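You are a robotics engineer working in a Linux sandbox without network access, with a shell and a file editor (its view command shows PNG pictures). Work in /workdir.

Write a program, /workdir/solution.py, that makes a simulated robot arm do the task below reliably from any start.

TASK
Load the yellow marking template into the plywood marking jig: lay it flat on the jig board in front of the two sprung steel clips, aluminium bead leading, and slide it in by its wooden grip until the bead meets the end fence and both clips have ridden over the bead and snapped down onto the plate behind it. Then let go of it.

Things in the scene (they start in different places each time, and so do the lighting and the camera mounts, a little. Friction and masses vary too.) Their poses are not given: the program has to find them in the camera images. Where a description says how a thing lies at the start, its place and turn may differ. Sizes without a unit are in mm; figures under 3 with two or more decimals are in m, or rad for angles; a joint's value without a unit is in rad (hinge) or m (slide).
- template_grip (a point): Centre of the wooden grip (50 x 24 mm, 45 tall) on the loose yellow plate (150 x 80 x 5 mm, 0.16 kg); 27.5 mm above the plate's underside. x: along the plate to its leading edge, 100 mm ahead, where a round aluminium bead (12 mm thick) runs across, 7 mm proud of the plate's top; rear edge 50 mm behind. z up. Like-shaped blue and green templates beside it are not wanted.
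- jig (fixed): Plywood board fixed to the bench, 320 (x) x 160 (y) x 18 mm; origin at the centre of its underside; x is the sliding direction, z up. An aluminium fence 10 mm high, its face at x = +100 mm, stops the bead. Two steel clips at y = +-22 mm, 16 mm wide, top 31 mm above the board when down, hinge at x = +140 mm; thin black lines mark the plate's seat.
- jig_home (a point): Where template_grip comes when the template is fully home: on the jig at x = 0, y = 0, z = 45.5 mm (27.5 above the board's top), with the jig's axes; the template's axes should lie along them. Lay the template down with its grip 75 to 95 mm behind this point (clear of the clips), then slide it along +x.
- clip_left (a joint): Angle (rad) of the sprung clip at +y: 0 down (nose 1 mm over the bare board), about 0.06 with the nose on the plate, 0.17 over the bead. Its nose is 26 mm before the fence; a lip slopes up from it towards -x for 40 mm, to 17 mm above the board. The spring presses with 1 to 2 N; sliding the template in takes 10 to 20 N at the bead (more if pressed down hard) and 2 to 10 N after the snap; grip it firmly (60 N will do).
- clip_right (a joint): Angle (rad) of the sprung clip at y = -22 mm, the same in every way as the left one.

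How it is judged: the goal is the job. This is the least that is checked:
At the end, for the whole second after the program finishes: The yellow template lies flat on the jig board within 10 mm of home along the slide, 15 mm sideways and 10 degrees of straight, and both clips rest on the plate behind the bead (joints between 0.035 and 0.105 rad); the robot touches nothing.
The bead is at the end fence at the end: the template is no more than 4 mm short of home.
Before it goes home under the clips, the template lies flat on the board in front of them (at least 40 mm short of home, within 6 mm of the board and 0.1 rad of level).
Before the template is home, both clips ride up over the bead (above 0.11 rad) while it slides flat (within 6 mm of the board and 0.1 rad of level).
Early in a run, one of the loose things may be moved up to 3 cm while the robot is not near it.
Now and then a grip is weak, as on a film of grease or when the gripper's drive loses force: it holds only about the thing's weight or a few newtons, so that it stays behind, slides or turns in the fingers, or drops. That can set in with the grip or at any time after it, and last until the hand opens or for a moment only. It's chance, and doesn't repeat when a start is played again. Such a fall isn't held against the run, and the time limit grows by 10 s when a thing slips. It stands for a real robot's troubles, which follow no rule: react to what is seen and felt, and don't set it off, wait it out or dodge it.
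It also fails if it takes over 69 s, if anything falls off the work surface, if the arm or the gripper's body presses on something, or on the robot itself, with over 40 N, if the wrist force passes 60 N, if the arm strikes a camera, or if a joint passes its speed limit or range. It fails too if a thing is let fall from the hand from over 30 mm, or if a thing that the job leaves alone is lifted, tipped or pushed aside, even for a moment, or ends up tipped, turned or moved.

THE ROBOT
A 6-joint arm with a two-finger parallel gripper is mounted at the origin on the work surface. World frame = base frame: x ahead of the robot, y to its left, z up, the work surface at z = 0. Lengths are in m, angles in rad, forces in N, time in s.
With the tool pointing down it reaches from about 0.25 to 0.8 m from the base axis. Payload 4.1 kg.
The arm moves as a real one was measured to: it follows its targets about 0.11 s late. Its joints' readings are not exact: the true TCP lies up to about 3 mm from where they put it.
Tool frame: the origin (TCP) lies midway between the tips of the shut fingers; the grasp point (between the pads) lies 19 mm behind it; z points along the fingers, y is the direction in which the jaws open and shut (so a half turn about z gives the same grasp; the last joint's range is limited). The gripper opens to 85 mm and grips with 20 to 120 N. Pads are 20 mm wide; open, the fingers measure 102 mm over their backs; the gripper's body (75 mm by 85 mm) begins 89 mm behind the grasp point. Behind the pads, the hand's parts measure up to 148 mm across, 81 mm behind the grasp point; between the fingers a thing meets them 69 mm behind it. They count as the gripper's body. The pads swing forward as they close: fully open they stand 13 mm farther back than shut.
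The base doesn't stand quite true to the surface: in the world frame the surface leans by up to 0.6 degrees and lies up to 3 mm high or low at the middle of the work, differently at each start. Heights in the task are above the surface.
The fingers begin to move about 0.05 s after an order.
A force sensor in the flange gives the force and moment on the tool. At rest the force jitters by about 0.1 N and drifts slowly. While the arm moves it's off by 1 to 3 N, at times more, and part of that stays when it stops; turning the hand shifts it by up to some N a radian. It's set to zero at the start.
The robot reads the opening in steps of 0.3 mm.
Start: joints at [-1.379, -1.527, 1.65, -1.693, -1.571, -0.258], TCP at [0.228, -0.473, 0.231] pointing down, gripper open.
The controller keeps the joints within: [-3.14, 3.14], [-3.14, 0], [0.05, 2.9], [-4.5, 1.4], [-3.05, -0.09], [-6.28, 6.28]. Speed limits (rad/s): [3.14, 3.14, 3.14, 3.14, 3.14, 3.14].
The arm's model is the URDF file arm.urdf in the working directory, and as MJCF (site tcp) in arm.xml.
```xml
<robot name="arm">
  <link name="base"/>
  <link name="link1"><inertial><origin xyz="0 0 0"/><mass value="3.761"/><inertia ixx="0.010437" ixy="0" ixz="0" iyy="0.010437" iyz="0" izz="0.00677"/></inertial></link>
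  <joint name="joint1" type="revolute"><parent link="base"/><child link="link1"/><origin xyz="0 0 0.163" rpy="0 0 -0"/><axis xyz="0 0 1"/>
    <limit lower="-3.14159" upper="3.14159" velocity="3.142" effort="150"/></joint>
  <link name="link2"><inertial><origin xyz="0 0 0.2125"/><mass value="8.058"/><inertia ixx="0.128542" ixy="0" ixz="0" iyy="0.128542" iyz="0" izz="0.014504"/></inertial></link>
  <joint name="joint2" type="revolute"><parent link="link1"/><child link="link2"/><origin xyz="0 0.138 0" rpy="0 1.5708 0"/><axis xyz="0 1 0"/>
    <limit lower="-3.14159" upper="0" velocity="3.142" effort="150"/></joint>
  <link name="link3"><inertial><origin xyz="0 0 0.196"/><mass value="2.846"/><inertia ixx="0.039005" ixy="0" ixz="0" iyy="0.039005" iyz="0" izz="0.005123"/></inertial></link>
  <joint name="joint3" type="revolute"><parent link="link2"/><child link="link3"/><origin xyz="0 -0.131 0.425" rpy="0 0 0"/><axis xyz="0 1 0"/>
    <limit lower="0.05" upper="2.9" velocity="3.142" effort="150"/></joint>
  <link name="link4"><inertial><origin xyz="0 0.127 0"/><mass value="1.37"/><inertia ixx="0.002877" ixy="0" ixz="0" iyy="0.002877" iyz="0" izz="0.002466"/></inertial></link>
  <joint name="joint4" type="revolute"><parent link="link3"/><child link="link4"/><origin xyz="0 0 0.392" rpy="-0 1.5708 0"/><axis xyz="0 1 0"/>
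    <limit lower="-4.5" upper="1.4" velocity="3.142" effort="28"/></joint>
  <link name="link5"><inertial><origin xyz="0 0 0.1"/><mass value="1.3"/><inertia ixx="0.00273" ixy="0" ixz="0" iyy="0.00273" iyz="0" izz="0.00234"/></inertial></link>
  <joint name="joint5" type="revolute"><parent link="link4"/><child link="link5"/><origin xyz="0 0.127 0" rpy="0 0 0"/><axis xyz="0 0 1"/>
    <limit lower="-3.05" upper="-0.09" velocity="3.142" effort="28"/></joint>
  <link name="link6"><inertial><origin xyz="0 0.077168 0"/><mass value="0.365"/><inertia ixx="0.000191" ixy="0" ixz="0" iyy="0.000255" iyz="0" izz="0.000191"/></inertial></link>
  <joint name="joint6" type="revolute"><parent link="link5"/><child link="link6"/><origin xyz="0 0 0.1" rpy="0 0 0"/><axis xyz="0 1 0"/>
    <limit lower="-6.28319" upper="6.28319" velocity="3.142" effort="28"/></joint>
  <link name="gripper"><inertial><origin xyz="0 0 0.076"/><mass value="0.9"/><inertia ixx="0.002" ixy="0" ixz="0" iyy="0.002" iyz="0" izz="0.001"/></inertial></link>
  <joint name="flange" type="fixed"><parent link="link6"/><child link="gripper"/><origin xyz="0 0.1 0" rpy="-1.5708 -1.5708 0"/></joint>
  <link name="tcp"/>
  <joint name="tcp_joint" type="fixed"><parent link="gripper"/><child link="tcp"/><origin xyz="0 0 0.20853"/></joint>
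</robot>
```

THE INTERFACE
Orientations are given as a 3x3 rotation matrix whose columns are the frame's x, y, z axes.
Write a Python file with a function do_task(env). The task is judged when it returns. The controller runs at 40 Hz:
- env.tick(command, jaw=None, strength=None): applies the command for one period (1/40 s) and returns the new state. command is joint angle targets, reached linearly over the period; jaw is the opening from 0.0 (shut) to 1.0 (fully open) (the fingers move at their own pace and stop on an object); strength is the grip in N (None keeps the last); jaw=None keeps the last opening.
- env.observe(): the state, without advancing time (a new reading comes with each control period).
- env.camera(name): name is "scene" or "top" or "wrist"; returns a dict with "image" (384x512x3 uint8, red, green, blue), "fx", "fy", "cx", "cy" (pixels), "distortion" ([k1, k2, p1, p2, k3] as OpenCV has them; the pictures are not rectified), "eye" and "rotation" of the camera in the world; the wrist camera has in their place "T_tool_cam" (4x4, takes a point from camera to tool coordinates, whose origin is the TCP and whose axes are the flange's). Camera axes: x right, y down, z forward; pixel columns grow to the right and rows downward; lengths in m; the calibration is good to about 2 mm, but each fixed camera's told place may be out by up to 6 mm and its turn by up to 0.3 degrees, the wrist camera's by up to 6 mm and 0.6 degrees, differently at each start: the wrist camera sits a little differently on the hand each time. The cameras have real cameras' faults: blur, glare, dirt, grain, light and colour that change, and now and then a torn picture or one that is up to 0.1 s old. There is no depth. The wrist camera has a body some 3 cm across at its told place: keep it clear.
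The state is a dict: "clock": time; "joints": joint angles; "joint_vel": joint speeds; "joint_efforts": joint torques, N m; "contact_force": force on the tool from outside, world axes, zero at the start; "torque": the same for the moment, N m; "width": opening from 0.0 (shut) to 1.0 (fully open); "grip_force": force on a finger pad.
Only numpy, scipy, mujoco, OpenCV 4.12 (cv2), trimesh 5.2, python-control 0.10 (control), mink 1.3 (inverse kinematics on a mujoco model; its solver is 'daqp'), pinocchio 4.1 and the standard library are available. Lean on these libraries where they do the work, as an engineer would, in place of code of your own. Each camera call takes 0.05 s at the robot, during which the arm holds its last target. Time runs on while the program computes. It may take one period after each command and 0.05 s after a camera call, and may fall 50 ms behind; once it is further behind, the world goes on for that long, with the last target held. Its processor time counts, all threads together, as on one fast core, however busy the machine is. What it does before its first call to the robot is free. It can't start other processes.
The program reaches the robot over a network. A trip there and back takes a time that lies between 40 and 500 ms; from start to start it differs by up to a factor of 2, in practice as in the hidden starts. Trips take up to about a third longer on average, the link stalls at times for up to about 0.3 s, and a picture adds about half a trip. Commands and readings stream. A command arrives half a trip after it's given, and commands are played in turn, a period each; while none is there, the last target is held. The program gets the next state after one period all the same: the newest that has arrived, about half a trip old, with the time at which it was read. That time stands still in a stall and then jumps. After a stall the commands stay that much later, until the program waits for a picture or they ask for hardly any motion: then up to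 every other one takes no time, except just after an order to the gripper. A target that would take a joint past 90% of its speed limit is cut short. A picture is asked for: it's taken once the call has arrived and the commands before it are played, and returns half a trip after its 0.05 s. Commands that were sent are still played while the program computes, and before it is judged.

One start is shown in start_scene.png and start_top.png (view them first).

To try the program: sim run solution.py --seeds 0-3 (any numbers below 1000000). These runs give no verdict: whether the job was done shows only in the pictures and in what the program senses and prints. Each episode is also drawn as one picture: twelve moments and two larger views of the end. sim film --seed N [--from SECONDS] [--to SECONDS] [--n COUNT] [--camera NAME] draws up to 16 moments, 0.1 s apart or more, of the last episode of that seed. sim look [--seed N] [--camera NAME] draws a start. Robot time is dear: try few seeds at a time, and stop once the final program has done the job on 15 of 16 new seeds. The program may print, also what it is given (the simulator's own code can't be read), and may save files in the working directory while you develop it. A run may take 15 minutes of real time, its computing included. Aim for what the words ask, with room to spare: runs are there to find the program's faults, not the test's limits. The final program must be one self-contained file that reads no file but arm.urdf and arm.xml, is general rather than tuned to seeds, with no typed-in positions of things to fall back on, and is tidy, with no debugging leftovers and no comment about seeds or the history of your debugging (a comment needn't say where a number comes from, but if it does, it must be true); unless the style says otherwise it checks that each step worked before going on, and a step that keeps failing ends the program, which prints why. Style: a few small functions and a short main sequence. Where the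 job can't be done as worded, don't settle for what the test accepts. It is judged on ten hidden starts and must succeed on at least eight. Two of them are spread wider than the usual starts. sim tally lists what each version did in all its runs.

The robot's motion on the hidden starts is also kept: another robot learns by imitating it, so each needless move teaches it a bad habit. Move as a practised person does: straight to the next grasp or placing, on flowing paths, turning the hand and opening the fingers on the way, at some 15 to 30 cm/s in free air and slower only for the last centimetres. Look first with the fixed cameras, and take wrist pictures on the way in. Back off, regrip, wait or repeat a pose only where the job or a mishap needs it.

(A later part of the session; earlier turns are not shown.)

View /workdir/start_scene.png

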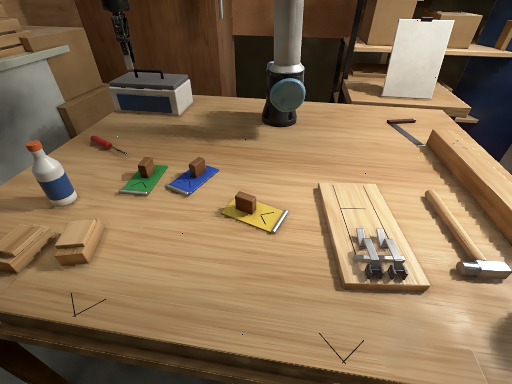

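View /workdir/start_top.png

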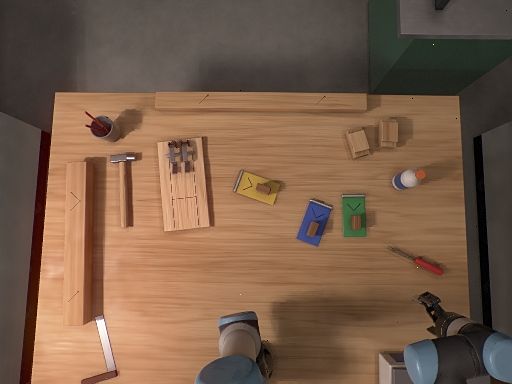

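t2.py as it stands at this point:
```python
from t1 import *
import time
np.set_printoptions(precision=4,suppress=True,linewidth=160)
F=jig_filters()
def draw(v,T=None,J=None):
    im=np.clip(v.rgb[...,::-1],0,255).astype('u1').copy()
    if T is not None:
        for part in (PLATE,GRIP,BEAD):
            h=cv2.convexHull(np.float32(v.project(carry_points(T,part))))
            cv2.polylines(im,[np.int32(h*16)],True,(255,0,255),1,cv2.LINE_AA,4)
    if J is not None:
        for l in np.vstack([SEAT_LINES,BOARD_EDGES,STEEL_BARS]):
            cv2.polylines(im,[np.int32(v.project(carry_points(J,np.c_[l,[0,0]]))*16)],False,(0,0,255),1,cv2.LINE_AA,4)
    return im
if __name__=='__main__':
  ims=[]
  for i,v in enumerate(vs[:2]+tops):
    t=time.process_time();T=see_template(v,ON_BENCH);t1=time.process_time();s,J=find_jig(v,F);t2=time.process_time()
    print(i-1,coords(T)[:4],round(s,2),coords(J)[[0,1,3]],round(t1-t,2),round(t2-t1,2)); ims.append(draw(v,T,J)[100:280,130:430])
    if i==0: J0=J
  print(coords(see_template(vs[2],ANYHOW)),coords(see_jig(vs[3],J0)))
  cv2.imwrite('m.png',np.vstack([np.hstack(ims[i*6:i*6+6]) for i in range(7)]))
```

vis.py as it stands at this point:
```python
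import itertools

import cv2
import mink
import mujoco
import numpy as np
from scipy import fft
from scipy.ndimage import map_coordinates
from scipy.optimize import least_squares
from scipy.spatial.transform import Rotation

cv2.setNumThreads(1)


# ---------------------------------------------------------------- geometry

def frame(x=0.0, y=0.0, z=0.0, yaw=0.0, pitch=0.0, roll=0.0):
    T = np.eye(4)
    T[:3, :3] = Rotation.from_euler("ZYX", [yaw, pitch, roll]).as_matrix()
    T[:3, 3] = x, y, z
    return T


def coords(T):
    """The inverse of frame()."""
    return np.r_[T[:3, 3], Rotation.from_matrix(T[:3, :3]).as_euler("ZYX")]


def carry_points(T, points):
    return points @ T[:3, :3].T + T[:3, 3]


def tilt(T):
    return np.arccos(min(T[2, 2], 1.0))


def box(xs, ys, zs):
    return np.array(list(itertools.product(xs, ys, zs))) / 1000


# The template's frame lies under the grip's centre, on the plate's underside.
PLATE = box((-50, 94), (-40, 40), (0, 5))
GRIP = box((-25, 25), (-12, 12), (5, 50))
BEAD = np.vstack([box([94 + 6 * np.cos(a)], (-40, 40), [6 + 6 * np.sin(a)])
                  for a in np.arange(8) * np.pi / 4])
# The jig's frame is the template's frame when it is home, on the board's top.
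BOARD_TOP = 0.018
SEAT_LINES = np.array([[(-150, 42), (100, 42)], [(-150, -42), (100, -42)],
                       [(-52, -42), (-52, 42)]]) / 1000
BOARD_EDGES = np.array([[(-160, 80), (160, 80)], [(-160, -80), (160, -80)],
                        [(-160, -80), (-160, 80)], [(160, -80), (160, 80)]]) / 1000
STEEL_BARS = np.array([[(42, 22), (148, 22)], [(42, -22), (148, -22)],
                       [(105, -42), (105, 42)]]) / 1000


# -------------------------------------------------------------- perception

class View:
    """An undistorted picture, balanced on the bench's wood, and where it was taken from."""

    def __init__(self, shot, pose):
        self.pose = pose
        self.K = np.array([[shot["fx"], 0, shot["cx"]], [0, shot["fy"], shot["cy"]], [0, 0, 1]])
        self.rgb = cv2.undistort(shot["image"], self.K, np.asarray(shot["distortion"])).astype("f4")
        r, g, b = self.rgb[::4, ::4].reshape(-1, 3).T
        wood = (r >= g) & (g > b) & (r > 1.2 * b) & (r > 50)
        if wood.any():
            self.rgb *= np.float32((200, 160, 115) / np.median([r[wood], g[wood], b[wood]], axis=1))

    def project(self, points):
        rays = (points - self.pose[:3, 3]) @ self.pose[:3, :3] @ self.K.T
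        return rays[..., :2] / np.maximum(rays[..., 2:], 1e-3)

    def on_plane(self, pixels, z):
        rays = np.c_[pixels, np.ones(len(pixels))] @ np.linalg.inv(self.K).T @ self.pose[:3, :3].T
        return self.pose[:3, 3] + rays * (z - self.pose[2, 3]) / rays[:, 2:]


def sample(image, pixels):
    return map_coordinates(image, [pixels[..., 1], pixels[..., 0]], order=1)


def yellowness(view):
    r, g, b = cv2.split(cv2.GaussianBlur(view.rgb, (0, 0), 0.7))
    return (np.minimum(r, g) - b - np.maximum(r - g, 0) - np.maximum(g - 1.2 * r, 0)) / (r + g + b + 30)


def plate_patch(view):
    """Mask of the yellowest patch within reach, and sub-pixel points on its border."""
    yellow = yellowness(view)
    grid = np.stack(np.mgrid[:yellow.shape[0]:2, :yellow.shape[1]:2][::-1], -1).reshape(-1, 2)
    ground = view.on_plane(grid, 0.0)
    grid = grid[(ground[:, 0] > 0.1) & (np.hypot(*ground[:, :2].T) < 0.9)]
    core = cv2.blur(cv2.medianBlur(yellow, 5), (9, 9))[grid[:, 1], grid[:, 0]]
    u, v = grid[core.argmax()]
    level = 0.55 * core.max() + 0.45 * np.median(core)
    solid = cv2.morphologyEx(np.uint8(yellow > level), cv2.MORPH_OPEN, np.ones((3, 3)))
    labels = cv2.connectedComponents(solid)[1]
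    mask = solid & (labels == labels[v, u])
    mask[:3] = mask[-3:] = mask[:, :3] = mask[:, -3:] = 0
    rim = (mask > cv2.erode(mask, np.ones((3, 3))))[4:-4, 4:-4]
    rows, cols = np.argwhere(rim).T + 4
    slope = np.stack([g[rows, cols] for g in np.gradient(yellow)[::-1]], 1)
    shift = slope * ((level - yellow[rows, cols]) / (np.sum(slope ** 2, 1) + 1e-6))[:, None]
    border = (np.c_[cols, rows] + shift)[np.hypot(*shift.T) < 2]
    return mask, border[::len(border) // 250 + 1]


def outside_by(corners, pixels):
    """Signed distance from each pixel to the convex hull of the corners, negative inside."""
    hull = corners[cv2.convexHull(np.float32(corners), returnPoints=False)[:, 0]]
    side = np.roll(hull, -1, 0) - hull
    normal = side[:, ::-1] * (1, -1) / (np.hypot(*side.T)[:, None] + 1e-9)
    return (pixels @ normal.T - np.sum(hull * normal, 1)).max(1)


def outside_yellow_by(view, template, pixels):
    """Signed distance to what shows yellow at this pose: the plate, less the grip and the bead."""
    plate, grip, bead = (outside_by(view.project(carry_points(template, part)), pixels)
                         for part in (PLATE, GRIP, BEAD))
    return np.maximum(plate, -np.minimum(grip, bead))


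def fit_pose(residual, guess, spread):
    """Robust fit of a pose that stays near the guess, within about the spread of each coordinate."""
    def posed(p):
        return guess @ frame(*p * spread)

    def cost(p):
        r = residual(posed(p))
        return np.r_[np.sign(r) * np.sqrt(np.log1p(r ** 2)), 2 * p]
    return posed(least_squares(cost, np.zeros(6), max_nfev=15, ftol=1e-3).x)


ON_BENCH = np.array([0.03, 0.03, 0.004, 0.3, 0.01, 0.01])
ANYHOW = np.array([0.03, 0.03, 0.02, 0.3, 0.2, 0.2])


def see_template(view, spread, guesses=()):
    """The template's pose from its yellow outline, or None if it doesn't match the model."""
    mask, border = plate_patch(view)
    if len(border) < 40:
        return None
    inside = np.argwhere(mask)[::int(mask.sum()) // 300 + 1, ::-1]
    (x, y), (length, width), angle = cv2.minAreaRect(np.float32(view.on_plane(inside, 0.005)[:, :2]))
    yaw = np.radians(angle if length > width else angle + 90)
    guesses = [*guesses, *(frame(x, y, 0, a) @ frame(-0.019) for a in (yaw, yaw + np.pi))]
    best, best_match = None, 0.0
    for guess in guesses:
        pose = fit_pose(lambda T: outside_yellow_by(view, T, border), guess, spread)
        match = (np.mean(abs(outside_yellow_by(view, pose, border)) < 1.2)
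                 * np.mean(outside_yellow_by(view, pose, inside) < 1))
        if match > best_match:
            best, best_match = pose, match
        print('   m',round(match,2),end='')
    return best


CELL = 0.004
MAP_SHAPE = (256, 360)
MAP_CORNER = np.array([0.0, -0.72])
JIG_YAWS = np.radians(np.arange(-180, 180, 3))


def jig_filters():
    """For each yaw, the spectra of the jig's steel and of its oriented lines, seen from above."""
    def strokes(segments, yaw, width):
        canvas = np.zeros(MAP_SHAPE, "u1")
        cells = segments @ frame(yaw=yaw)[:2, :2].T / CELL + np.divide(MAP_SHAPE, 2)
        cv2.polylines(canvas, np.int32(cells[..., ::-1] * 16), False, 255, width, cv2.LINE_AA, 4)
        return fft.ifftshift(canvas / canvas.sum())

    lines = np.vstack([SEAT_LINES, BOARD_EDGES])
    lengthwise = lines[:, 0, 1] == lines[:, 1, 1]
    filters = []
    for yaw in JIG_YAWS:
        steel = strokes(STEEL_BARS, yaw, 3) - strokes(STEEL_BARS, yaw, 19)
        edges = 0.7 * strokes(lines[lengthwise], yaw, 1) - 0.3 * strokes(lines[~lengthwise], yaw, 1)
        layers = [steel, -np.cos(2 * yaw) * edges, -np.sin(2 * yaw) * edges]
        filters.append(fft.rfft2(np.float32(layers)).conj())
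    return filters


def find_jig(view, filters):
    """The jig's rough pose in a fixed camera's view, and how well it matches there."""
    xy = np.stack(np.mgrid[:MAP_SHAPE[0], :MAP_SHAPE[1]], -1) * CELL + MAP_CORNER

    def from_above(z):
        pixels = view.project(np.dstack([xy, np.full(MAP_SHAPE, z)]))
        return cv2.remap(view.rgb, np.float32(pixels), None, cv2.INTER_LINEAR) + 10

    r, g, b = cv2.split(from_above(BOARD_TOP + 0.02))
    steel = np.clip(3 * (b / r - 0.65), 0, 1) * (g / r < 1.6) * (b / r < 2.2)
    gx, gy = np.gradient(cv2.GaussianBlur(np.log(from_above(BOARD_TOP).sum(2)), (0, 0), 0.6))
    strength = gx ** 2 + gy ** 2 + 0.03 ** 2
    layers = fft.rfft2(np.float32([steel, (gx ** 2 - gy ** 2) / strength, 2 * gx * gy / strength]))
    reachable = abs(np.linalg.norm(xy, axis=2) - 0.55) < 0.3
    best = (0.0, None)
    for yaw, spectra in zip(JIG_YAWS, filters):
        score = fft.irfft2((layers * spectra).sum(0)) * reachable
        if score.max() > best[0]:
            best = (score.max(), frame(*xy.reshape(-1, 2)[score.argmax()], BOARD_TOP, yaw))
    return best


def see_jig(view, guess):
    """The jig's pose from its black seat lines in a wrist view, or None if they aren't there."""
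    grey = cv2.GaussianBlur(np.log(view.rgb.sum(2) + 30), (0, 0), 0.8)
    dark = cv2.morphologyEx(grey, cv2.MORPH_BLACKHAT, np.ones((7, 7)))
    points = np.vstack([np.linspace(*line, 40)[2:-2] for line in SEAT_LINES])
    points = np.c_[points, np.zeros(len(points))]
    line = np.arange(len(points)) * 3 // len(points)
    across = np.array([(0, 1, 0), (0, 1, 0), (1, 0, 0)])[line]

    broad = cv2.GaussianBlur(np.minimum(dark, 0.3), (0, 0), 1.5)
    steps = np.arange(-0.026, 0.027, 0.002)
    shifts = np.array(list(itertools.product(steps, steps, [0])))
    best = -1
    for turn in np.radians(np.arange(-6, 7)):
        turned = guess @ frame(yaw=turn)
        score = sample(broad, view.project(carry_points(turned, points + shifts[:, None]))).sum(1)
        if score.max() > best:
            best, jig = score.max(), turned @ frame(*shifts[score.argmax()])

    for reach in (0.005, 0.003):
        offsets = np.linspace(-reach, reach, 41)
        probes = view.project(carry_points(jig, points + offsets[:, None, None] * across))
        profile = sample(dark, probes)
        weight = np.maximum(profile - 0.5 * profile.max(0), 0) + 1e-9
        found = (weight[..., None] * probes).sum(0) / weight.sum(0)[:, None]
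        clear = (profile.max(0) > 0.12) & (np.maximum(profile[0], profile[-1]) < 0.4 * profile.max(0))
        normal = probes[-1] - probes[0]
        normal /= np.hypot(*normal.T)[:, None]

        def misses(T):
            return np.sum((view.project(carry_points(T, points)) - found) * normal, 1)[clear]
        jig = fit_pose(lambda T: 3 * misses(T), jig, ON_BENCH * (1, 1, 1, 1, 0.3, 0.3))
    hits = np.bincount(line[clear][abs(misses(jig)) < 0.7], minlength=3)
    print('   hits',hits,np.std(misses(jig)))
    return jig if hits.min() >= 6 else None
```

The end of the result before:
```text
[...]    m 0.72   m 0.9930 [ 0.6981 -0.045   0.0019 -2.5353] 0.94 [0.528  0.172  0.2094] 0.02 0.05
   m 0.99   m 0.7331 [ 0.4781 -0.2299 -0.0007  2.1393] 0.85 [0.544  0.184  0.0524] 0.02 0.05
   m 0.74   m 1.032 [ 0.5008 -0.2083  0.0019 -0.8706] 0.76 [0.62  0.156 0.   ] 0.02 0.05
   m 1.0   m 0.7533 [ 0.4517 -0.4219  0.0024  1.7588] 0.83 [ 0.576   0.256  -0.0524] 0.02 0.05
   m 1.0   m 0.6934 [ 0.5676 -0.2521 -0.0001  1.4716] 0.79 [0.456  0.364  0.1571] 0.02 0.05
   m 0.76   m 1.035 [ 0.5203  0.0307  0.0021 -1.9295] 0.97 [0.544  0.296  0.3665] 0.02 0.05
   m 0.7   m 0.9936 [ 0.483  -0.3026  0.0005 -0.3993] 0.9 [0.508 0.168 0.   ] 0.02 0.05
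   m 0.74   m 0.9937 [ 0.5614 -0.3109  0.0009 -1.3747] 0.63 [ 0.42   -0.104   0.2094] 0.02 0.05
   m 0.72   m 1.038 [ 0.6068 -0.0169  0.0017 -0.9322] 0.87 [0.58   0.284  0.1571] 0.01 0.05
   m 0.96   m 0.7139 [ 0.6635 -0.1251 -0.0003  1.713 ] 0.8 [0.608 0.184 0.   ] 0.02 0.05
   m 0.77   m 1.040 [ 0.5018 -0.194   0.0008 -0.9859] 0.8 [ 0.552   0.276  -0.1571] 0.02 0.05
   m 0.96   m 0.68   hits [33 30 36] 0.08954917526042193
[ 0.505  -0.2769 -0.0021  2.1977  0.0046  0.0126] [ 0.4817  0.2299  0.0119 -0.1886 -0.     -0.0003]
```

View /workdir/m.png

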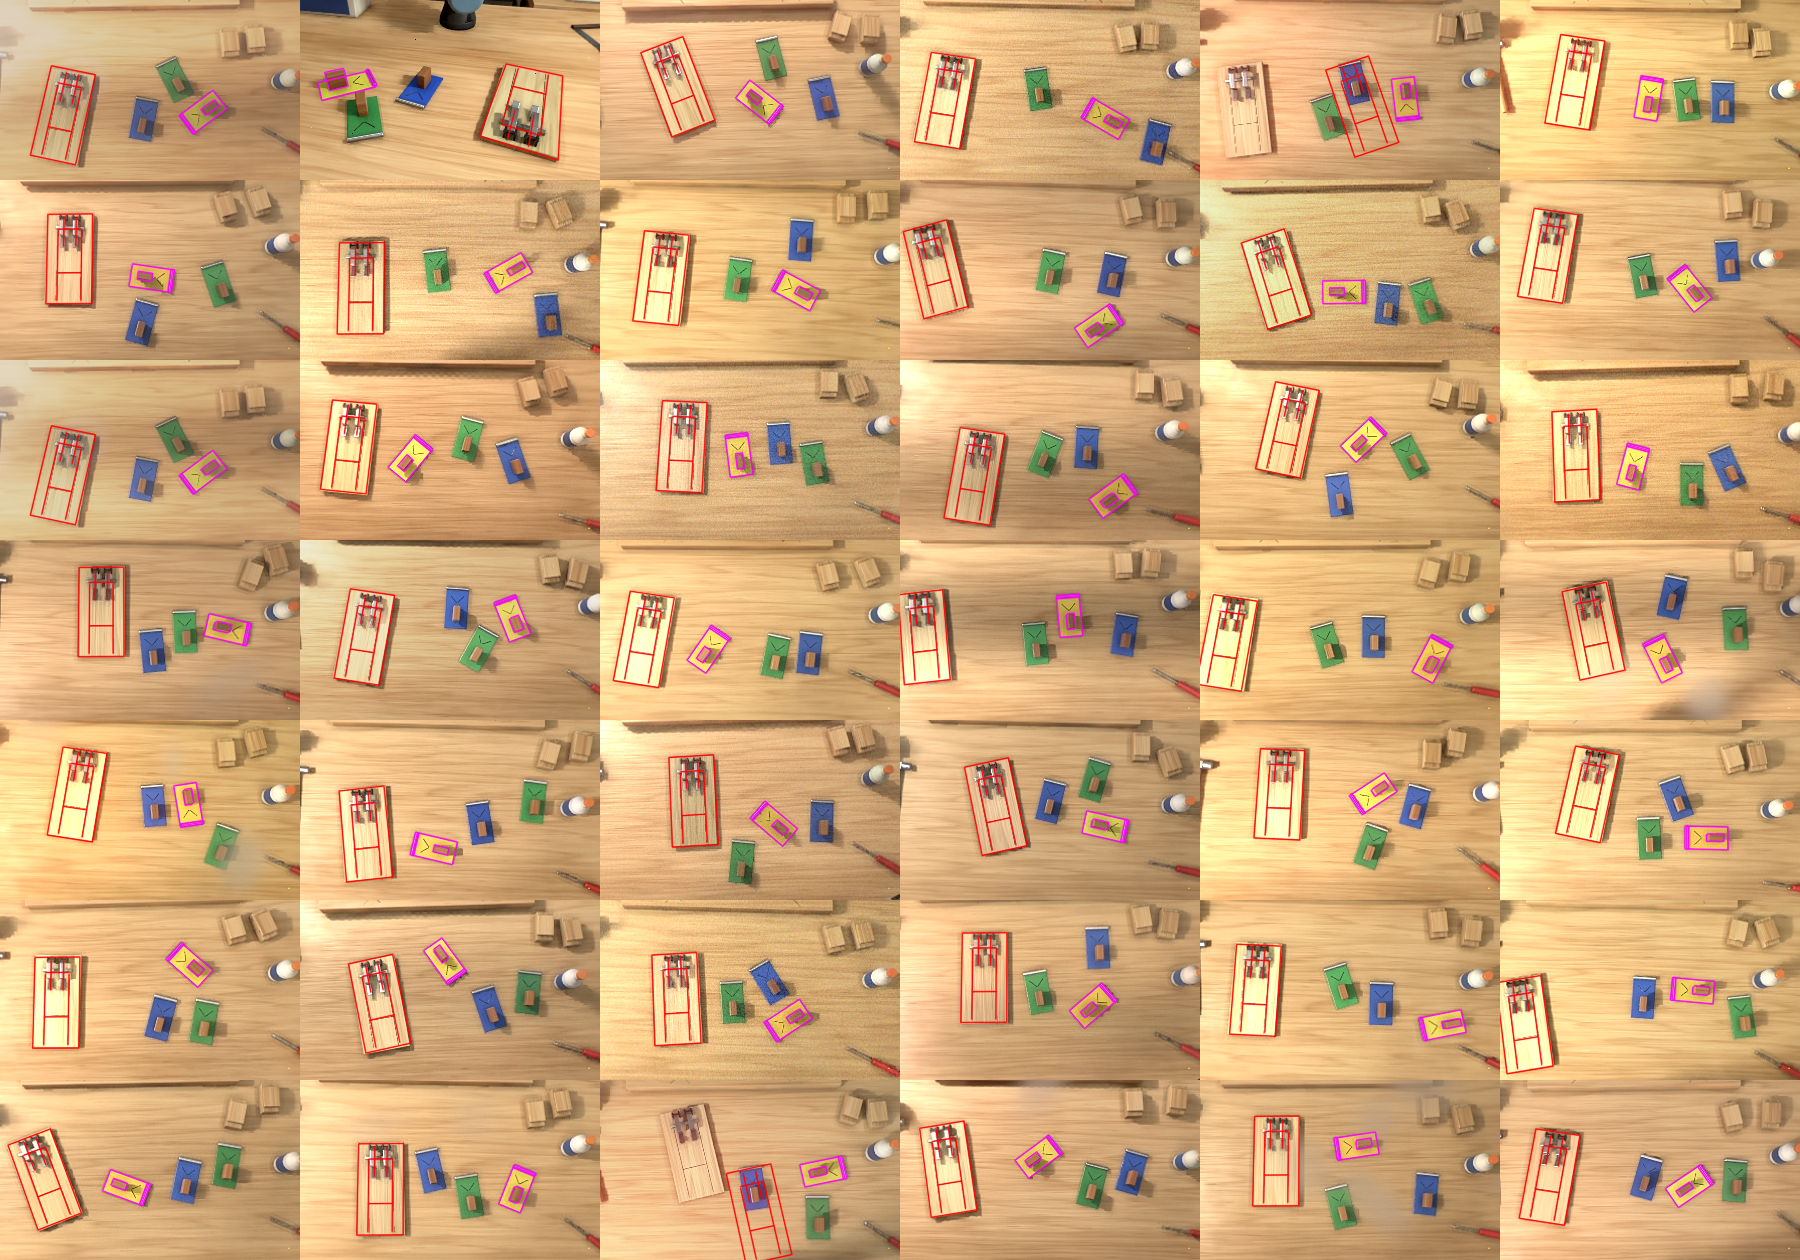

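```bash
cd /workdir; cat > t3.py <<'E'
from t2 import *
xy = np.stack(np.mgrid[:MAP_SHAPE[0], :MAP_SHAPE[1]], -1) * CELL + MAP_CORNER
reach=abs(np.linalg.norm(xy, axis=2) - 0.55) < 0.3
res=[]
for i,view in enumerate(vs[:2]+tops):
    def from_above(z):
        pixels = view.project(np.dstack([xy, np.full(MAP_SHAPE, z)]))
        return cv2.remap(view.rgb, np.float32(pixels), None, cv2.INTER_LINEAR) + 10
    r, g, b = cv2.split(from_above(BOARD_TOP + 0.02))
    steel = np.clip(4 * (b / r - 0.62), 0, 1) * (cv2.dilate(np.maximum(g,b)/r,np.ones((3,3)))<1.4)
    gx, gy = np.gradient(cv2.GaussianBlur(np.log(from_above(BOARD_TOP).sum(2)), (0, 0), 0.6))
    strength = gx ** 2 + gy ** 2 + 0.02 ** 2
    L = fft.rfft2(np.float32([steel, (gx ** 2 - gy ** 2) / strength, 2 * gx * gy / strength]))
    A=np.array([fft.irfft2(L[0]*f[0]) for f in F]);B=np.array([fft.irfft2(L[1]*f[1]+L[2]*f[2]) for f in F])
    row=[]
    for w in (0,.3,.6,1):
        S=(w*A+B)*reach; k=np.unravel_index(S.argmax(),S.shape); m=S.max()
        far=(np.linalg.norm(xy-xy[k[1:]],axis=2)>.03)[None]|(np.cos(JIG_YAWS-JIG_YAWS[k[0]])<.98)[:,None,None]
        row+=[m,S[far].max()/m]
    print(i-1,np.round(row,2),xy[k[1:]],round(JIG_YAWS[k[0]],2))
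E
python3 t3.py
```

```text
-1 [0.46 0.84 0.57 0.73 0.68 0.71 0.82 0.76] [0.488 0.228] -0.21
0 [0.54 0.87 0.63 0.76 0.75 0.68 0.92 0.69] [0.496 0.224] -0.21
1 [0.61 0.92 0.74 0.76 0.87 0.64 1.04 0.63] [0.588 0.18 ] 0.37
2 [0.54 0.92 0.65 0.77 0.76 0.67 0.91 0.62] [0.54  0.292] -0.16
3 [0.48 0.93 0.56 0.8  0.65 0.71 0.76 0.74] [0.508 0.3  ] 0.1
4 [0.54 0.91 0.58 0.84 0.63 0.78 0.68 0.74] [0.604 0.188] -0.16
5 [0.58 0.88 0.71 0.73 0.83 0.62 1.01 0.61] [0.616 0.208] 0.0
6 [0.53 0.91 0.65 0.74 0.78 0.63 0.94 0.67] [0.512 0.236] 0.0
7 [0.57 0.92 0.67 0.78 0.77 0.69 0.9  0.65] [0.548 0.236] -0.1
8 [0.53 0.85 0.66 0.69 0.78 0.67 0.95 0.71] [0.58  0.328] 0.26
9 [0.58 0.91 0.67 0.79 0.76 0.71 0.88 0.68] [0.548 0.184] 0.31
10 [0.58 0.92 0.7  0.75 0.83 0.67 1.   0.71] [0.628 0.284] -0.16
11 [0.45 0.82 0.57 0.69 0.68 0.68 0.83 0.73] [0.488 0.228] -0.21
12 [0.61 0.91 0.74 0.76 0.86 0.65 1.02 0.61] [0.588 0.28 ] -0.1
13 [0.57 0.93 0.7  0.76 0.83 0.65 1.   0.62] [0.588 0.164] -0.05
14 [0.6  0.93 0.72 0.78 0.84 0.67 1.01 0.68] [0.484 0.184] -0.16
15 [0.57 0.96 0.68 0.8  0.81 0.67 0.97 0.64] [0.648 0.144] -0.21
16 [0.65 0.95 0.75 0.82 0.86 0.72 1.01 0.62] [0.556 0.184] 0.05
17 [0.62 0.84 0.74 0.71 0.86 0.66 1.03 0.69] [0.64  0.096] 0.0
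18 [0.57 0.9  0.66 0.8  0.76 0.73 0.88 0.65] [0.552 0.224] -0.16
19 [0.6  0.93 0.7  0.81 0.8  0.72 0.94 0.63] [0.544 0.296] -0.16
20 [0.55 0.92 0.68 0.74 0.81 0.65 0.98 0.66] [0.552 0.368] 0.1
21 [0.57 0.89 0.67 0.75 0.77 0.65 0.9  0.67] [0.532 0.356] -0.16
22 [0.49 0.92 0.62 0.72 0.75 0.63 0.93 0.63] [0.572 0.124] 0.21
23 [0.6  0.91 0.63 0.85 0.67 0.81 0.72 0.75] [0.632 0.18 ] -0.16
24 [0.58 0.91 0.7  0.76 0.83 0.65 1.   0.63] [0.492 0.22 ] 0.1
25 [0.54 0.93 0.66 0.76 0.78 0.64 0.94 0.65] [0.608 0.124] 0.05
26 [0.57 0.92 0.7  0.75 0.83 0.64 1.02 0.62] [0.588 0.116] 0.21
27 [0.61 0.82 0.71 0.71 0.82 0.65 0.96 0.69] [0.632 0.172] -0.05
28 [0.6  0.88 0.71 0.74 0.83 0.63 0.98 0.66] [0.632 0.144] -0.21
29 [0.61 0.94 0.72 0.81 0.82 0.71 0.96 0.63] [0.532 0.252] 0.0
30 [0.58 0.89 0.72 0.73 0.86 0.62 1.05 0.6 ] [0.528 0.172] 0.21
31 [0.63 0.86 0.75 0.72 0.87 0.62 1.03 0.6 ] [0.544 0.184] 0.05
32 [0.58 0.94 0.69 0.79 0.8  0.68 0.94 0.64] [0.62  0.156] 0.0
33 [0.6  0.99 0.7  0.87 0.82 0.76 0.97 0.66] [0.576 0.256] -0.05
34 [0.56 0.9  0.67 0.77 0.78 0.67 0.94 0.71] [0.456 0.364] 0.16
35 [0.65 0.88 0.8  0.71 0.96 0.61 1.16 0.62] [0.544 0.296] 0.37
36 [0.56 0.9  0.7  0.72 0.84 0.69 1.03 0.71] [0.508 0.168] 0.0
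37 [0.53 0.89 0.57 0.83 0.62 0.79 0.68 0.76] [0.636 0.128] 0.26
38 [0.56 0.96 0.68 0.81 0.81 0.7  0.97 0.62] [0.58  0.288] 0.16
39 [0.58 0.98 0.68 0.85 0.8  0.73 0.96 0.63] [0.608 0.18 ] 0.0
40 [0.62 0.89 0.73 0.76 0.84 0.67 0.98 0.62] [0.552 0.276] -0.16
```

```bash
cd /workdir; python3 - <<'E'
s=open('vis.py').read()
s='''"""Load the yellow marking template into the jig: pick it up, lay it down, slide it home."""
'''+s
a=s.index('def see_template'); b=s.index('CELL = 0.004')
s=s[:a]+'''def see_template(view, spread, guesses=()):
    """The template's pose from its yellow outline, or None if that doesn't match the model."""
    mask, border = plate_patch(view)
    if len(border) < 40:
        return None
    inside = np.argwhere(mask)[::int(mask.sum()) // 300 + 1, ::-1]
    if not guesses:
        (x, y), sides, angle = cv2.minAreaRect(np.float32(view.on_plane(inside, 0.005)[:, :2]))
        yaw = np.radians(angle if sides[0] > sides[1] else angle + 90)
        guesses = [frame(x, y, 0, a) @ frame(-0.019) for a in (yaw, yaw + np.pi)]

    def match(pose):
        return (np.mean(abs(outside_yellow_by(view, pose, border)) < 1.5)
                * np.mean(outside_yellow_by(view, pose, inside) < 1.5))
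    best = max((fit_pose(lambda T: outside_yellow_by(view, T, border), guess, spread)
                for guess in guesses), key=match)
    print('   match', round(match(best), 2))
    return best if match(best) > 0.5 else None


'''+s[b:]
a=s.index('def find_jig'); b=s.index('def see_jig')
s=s[:a]+'''def jig_evidence(view, xy):
    """Maps over the bench of where the view shows steel, and of the direction of its edges."""
    def from_above(z):
        pixels = view.project(np.dstack([xy, np.full(MAP_SHAPE, z)]))
        return cv2.remap(view.rgb, np.float32(pixels), None, cv2.INTER_LINEAR) + 10

    r, g, b = cv2.split(from_above(BOARD_TOP + 0.02))
    painted = cv2.dilate(np.maximum(g, b) / r, np.ones((3, 3))) > 1.4
    steel = 0.8 * np.clip(4 * (b / r - 0.62), 0, 1) * ~painted
    gx, gy = np.gradient(cv2.GaussianBlur(np.log(from_above(BOARD_TOP).sum(2)), (0, 0), 0.6))
    strength = gx ** 2 + gy ** 2 + 0.02 ** 2
    return np.float32([steel, (gx ** 2 - gy ** 2) / strength, 2 * gx * gy / strength])


def find_jig(views, filters):
    """The jig's rough pose in the fixed cameras' views, or None if nothing looks like it."""
    xy = np.stack(np.mgrid[:MAP_SHAPE[0], :MAP_SHAPE[1]], -1) * CELL + MAP_CORNER
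    evidence = fft.rfft2(np.mean([jig_evidence(view, xy) for view in views], 0))
    reachable = abs(np.linalg.norm(xy, axis=2) - 0.55) < 0.3
    best, jig = 0.4, None
    for yaw, spectra in zip(JIG_YAWS, filters):
        score = fft.irfft2((evidence * spectra).sum(0)) * reachable
        if score.max() > best:
            best, jig = score.max(), frame(*xy.reshape(-1, 2)[score.argmax()], BOARD_TOP, yaw)
    print('   jig score', best)
    return jig


'''+s[b:]
s+='''

# ------------------------------------------------------------------ motion

PERIOD = 1 / 40
ACCELERATION = 0.8
TURN_RADIUS = 0.14      # a turn of one rad counts as this much path
JAW_SPAN = 0.085
FLIP = frame(roll=np.pi)


class Arm:
    """Moves the hand: a frame at the TCP with z up and x towards the wrist camera."""

    def __init__(self, env):
        self.env = env
        self.model = mink.Configuration(mujoco.MjModel.from_xml_path("arm.xml"))
        self.task = mink.FrameTask("tcp", "site", position_cost=1.0, orientation_cost=0.3)
        self.state = env.observe()
        self.joints = np.array(self.state["joints"])
        self.at = coords(self.hand())
        self.speed, self.jaw, self.strength = 0.0, 1.0, 80

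    def hand(self):
        """Where the joints' latest readings put the hand."""
        self.model.update(np.array(self.state["joints"]))
        return self.model.get_transform_frame_to_world("tcp", "site").as_matrix() @ FLIP

    def force(self):
        return np.array(self.state["contact_force"])

    def opening(self):
        return self.state["width"] * JAW_SPAN

    def step(self, at):
        self.model.update(self.joints)
        self.task.set_target(mink.SE3.from_matrix(frame(*at) @ FLIP))
        for _ in range(2):
            self.model.integrate_inplace(mink.solve_ik(self.model, [self.task], 1.0, "daqp", 1e-9), 1.0)
        self.at, self.joints = at, self.model.q
        self.state = self.env.tick(self.joints, self.jaw, self.strength)

    def hold(self, seconds):
        self.speed = 0.0
        for _ in range(round(seconds / PERIOD)):
            self.step(self.at)

    def move(self, target, via=(), speed=0.28, end_speed=0.0, until=None):
        """Follows a Bezier curve to the target. Returns True if until() cut it short."""
        goal = coords(target)
        goal[3] = self.at[3] + (goal[3] - self.at[3] + np.pi) % (2 * np.pi) - np.pi
        if abs(goal[3]) > np.pi + 0.5 and abs(goal[3] - self.at[3]) > 0.5:
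            goal[3] -= np.copysign(2 * np.pi, goal[3])
        u = np.linspace(0, 1, 100)
        points = BPoly(np.array([self.at[:3], *via, goal[:3]])[:, None], [0, 1])(u)
        angles = self.at[3:] + np.outer(u * u * (3 - 2 * u), goal[3:] - self.at[3:])
        path = np.c_[points, angles]
        lengths = np.linalg.norm(np.diff(np.c_[points, TURN_RADIUS * angles], axis=0), axis=1)
        along = np.r_[0, np.cumsum(lengths)]
        done = 0.0
        while done < along[-1]:
            brake = ACCELERATION * PERIOD / 2
            stoppable = np.sqrt((end_speed + brake) ** 2 + 2 * ACCELERATION * (along[-1] - done)) - brake
            self.speed = max(min(self.speed + ACCELERATION * PERIOD, speed, stoppable), 0.002)
            done += self.speed * PERIOD
            self.step(np.array([np.interp(done, along, column) for column in path.T]))
            if until and until():
                return True
        return False

    def look(self, camera):
        self.speed = 0.0
        shot = self.env.camera(camera)
        self.state = self.env.observe()
        if camera == "wrist":
            return View(shot, frame(*self.at) @ FLIP @ shot["T_tool_cam"])
        pose = np.eye(4)
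        pose[:3, :3], pose[:3, 3] = shot["rotation"], shot["eye"]
        return View(shot, pose)
'''
s=s.replace("from scipy.ndimage","from scipy.interpolate import BPoly\nfrom scipy.ndimage")
open('base.py','w').write(s)
E
cat > rec.py <<'E'

import pickle, os, time
class Rec:
    def __init__(s,env): s.e=env; s.log=[]; s.pics=[]; s.q=None
    def observe(s): return s.e.observe()
    def tick(s,q,jaw=None,strength=None):
        st=s.e.tick(q,jaw,strength); s.q=np.array(q); s.log.append((s.q,jaw,st)); return st
    def camera(s,n):
        c=s.e.camera(n); s.pics.append((n,c,s.q,s.e.observe(),len(s.log))); return c
_task=do_task
np.set_printoptions(precision=4,suppress=True,linewidth=160)
def do_task(env):
    r=Rec(env)
    try: _task(r)
    finally:
        f=f'data/r{time.time_ns()//10**6%10**8}_{os.getpid()}.pkl'; pickle.dump((r.log,r.pics),open(f,'wb')); print(f)
E
cat > exp.py <<'E'

def do_task(env):
    F=jig_filters(); arm=Arm(env); inv=np.linalg.inv
    vs=[arm.look('top'),arm.look('scene')]
    T=see_template(vs[0],ON_BENCH); J=find_jig(vs,F); print(coords(T),coords(J))
    lev=lambda T,z=None: frame(*coords(T)[:2],coords(T)[2] if z is None else z,coords(T)[3])
    arm.jaw=.7
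    arm.move(lev(T,.11)); arm.hold(.2); v=arm.look('wrist')
    print('any',coords(see_template(v,ANYHOW)));T=see_template(v,ON_BENCH); print(coords(T))
    G=lev(T,.017); arm.move(G,via=[G[:3,3]+(0,0,.06)],speed=.2); arm.jaw=0; arm.hold(.9); print(arm.opening(),arm.state['grip_force'])
    exp=inv(G)@T; print('exp',coords(exp))
    arm.move(frame(z=.075)@G); v=arm.look('wrist'); H=frame(*arm.at)
    for sp in (ANYHOW,ON_BENCH): print('held',coords(inv(H)@see_template(v,sp,[H@exp])))
    arm.move(J@frame(-.06,-.11,.074)); arm.hold(.2); v=arm.look('wrist'); H=frame(*arm.at)
    for sp in (ANYHOW,ON_BENCH): held=inv(H)@see_template(v,sp,[H@exp]); print('held',coords(held))
    J=see_jig(v,J); print(coords(J)); J=lev(J); held=lev(held)
    P=lambda x,z: J@frame(x,0,z)@inv(held)
    arm.move(P(-.085,.006),via=[P(-.085,.057)[:3,3]]*2,speed=.2,end_speed=.005)
    f0=arm.force()
    print(arm.move(P(-.085,-.006),speed=.005,end_speed=.005,until=lambda:arm.force()[2]-f0[2]>4))
    z=(inv(J)@arm.hand()@held)[2,3]; print('touch z',z,f0); arm.hold(.5)
    arm.move(P(-.085,z),speed=.01);arm.hold(.5)
    arm.move(P(-.008,z),speed=.04,end_speed=.005)
    arm.move(P(-.004,z),speed=.005,end_speed=.005)
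    f0=arm.force()
    print(arm.move(P(.005,z),speed=.005,end_speed=.005,until=lambda:(f0-arm.force())@J[:3,0]>8))
    x=(inv(J)@arm.hand()@held)[0,3]; print('fence x',x,f0); arm.hold(.5)
    v=arm.look('wrist'); H=frame(*arm.at)
    for sp in (ANYHOW,ON_BENCH): print('end',coords(inv(J)@see_template(v,sp,[H@held])))
    arm.jaw=.7;arm.hold(.5);arm.move(frame(z=.08)@H);arm.hold(.2);v=arm.look('wrist')
E
cat base.py exp.py rec.py > dev.py; sim run dev.py --seeds 11
```

```text
seed 11: stopped at 18.35 s: the program stopped with an error, or used up its computing time (18.35 s, 0.26 s of it while the program computed)
  peaks (forces smoothed over 0.04 s; joint_speed as a share of its limit): {'wrist_N': 47.95, 'joint_speed': 0.58}
  printed:
    Traceback (most recent call last):
      File "/workdir/dev.py", line 371, in do_task
        try: _task(r)
             ~~~~~^^^
      File "/workdir/dev.py", line 356, in do_task
        for sp in (ANYHOW,ON_BENCH): print('end',coords(inv(J)@see_template(v,sp,[H@held])))
                                                        ~~~~~~^~~~~~~~~~~~~~~~~~~~~~~~~~~~
    ValueError: matmul: Input operand 1 does not have enough dimensions (has 0, gufunc core with signature (n?,k),(k,m?)->(n?,m?) requires 1)
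       match 1.0
       jig score 0.74904704
    [ 0.5078 -0.2819 -0.0001  2.2018  0.001  -0.0026] [ 0.488   0.228   0.018  -0.2094  0.      0.    ]
       match 0.92
    any [ 0.5168 -0.2824 -0.0016  2.2003  0.0349 -0.0043]
       match 0.91
    [ 0.5168 -0.2825 -0.0012  2.1991  0.0028 -0.0026]
    0.02027459016393443 80.22850267589092
    exp [ 0.      0.     -0.0182  0.      0.0028 -0.0026]
       match 0.61
    held [ 0.0011 -0.0022 -0.0221  0.012  -0.0056 -0.001 ]
       match 0.6
    held [ 0.001  -0.0021 -0.0216  0.0112  0.0029 -0.0012]
       match 0.54
    held [ 0.001  -0.0023 -0.0223  0.0102  0.005   0.0503]
       match 0.56
    held [ 0.001  -0.0022 -0.0221  0.0105  0.0025  0.0023]
       hits [34 34 36] 0.09882723927403056
    [ 0.4825  0.2255  0.0097 -0.1875 -0.001  -0.0009]
    True
    touch z 0.0009138782886837296 [2.0821 0.8096 0.2716]
    True
    fence x 0.0010420632904294866 [-5.2728  0.7494 14.1385]
       match 0.32
    data/r14259396_4173.pkl
seed 11 drawn, picture: /workdir/pics/film_2_11.png
1 run
```

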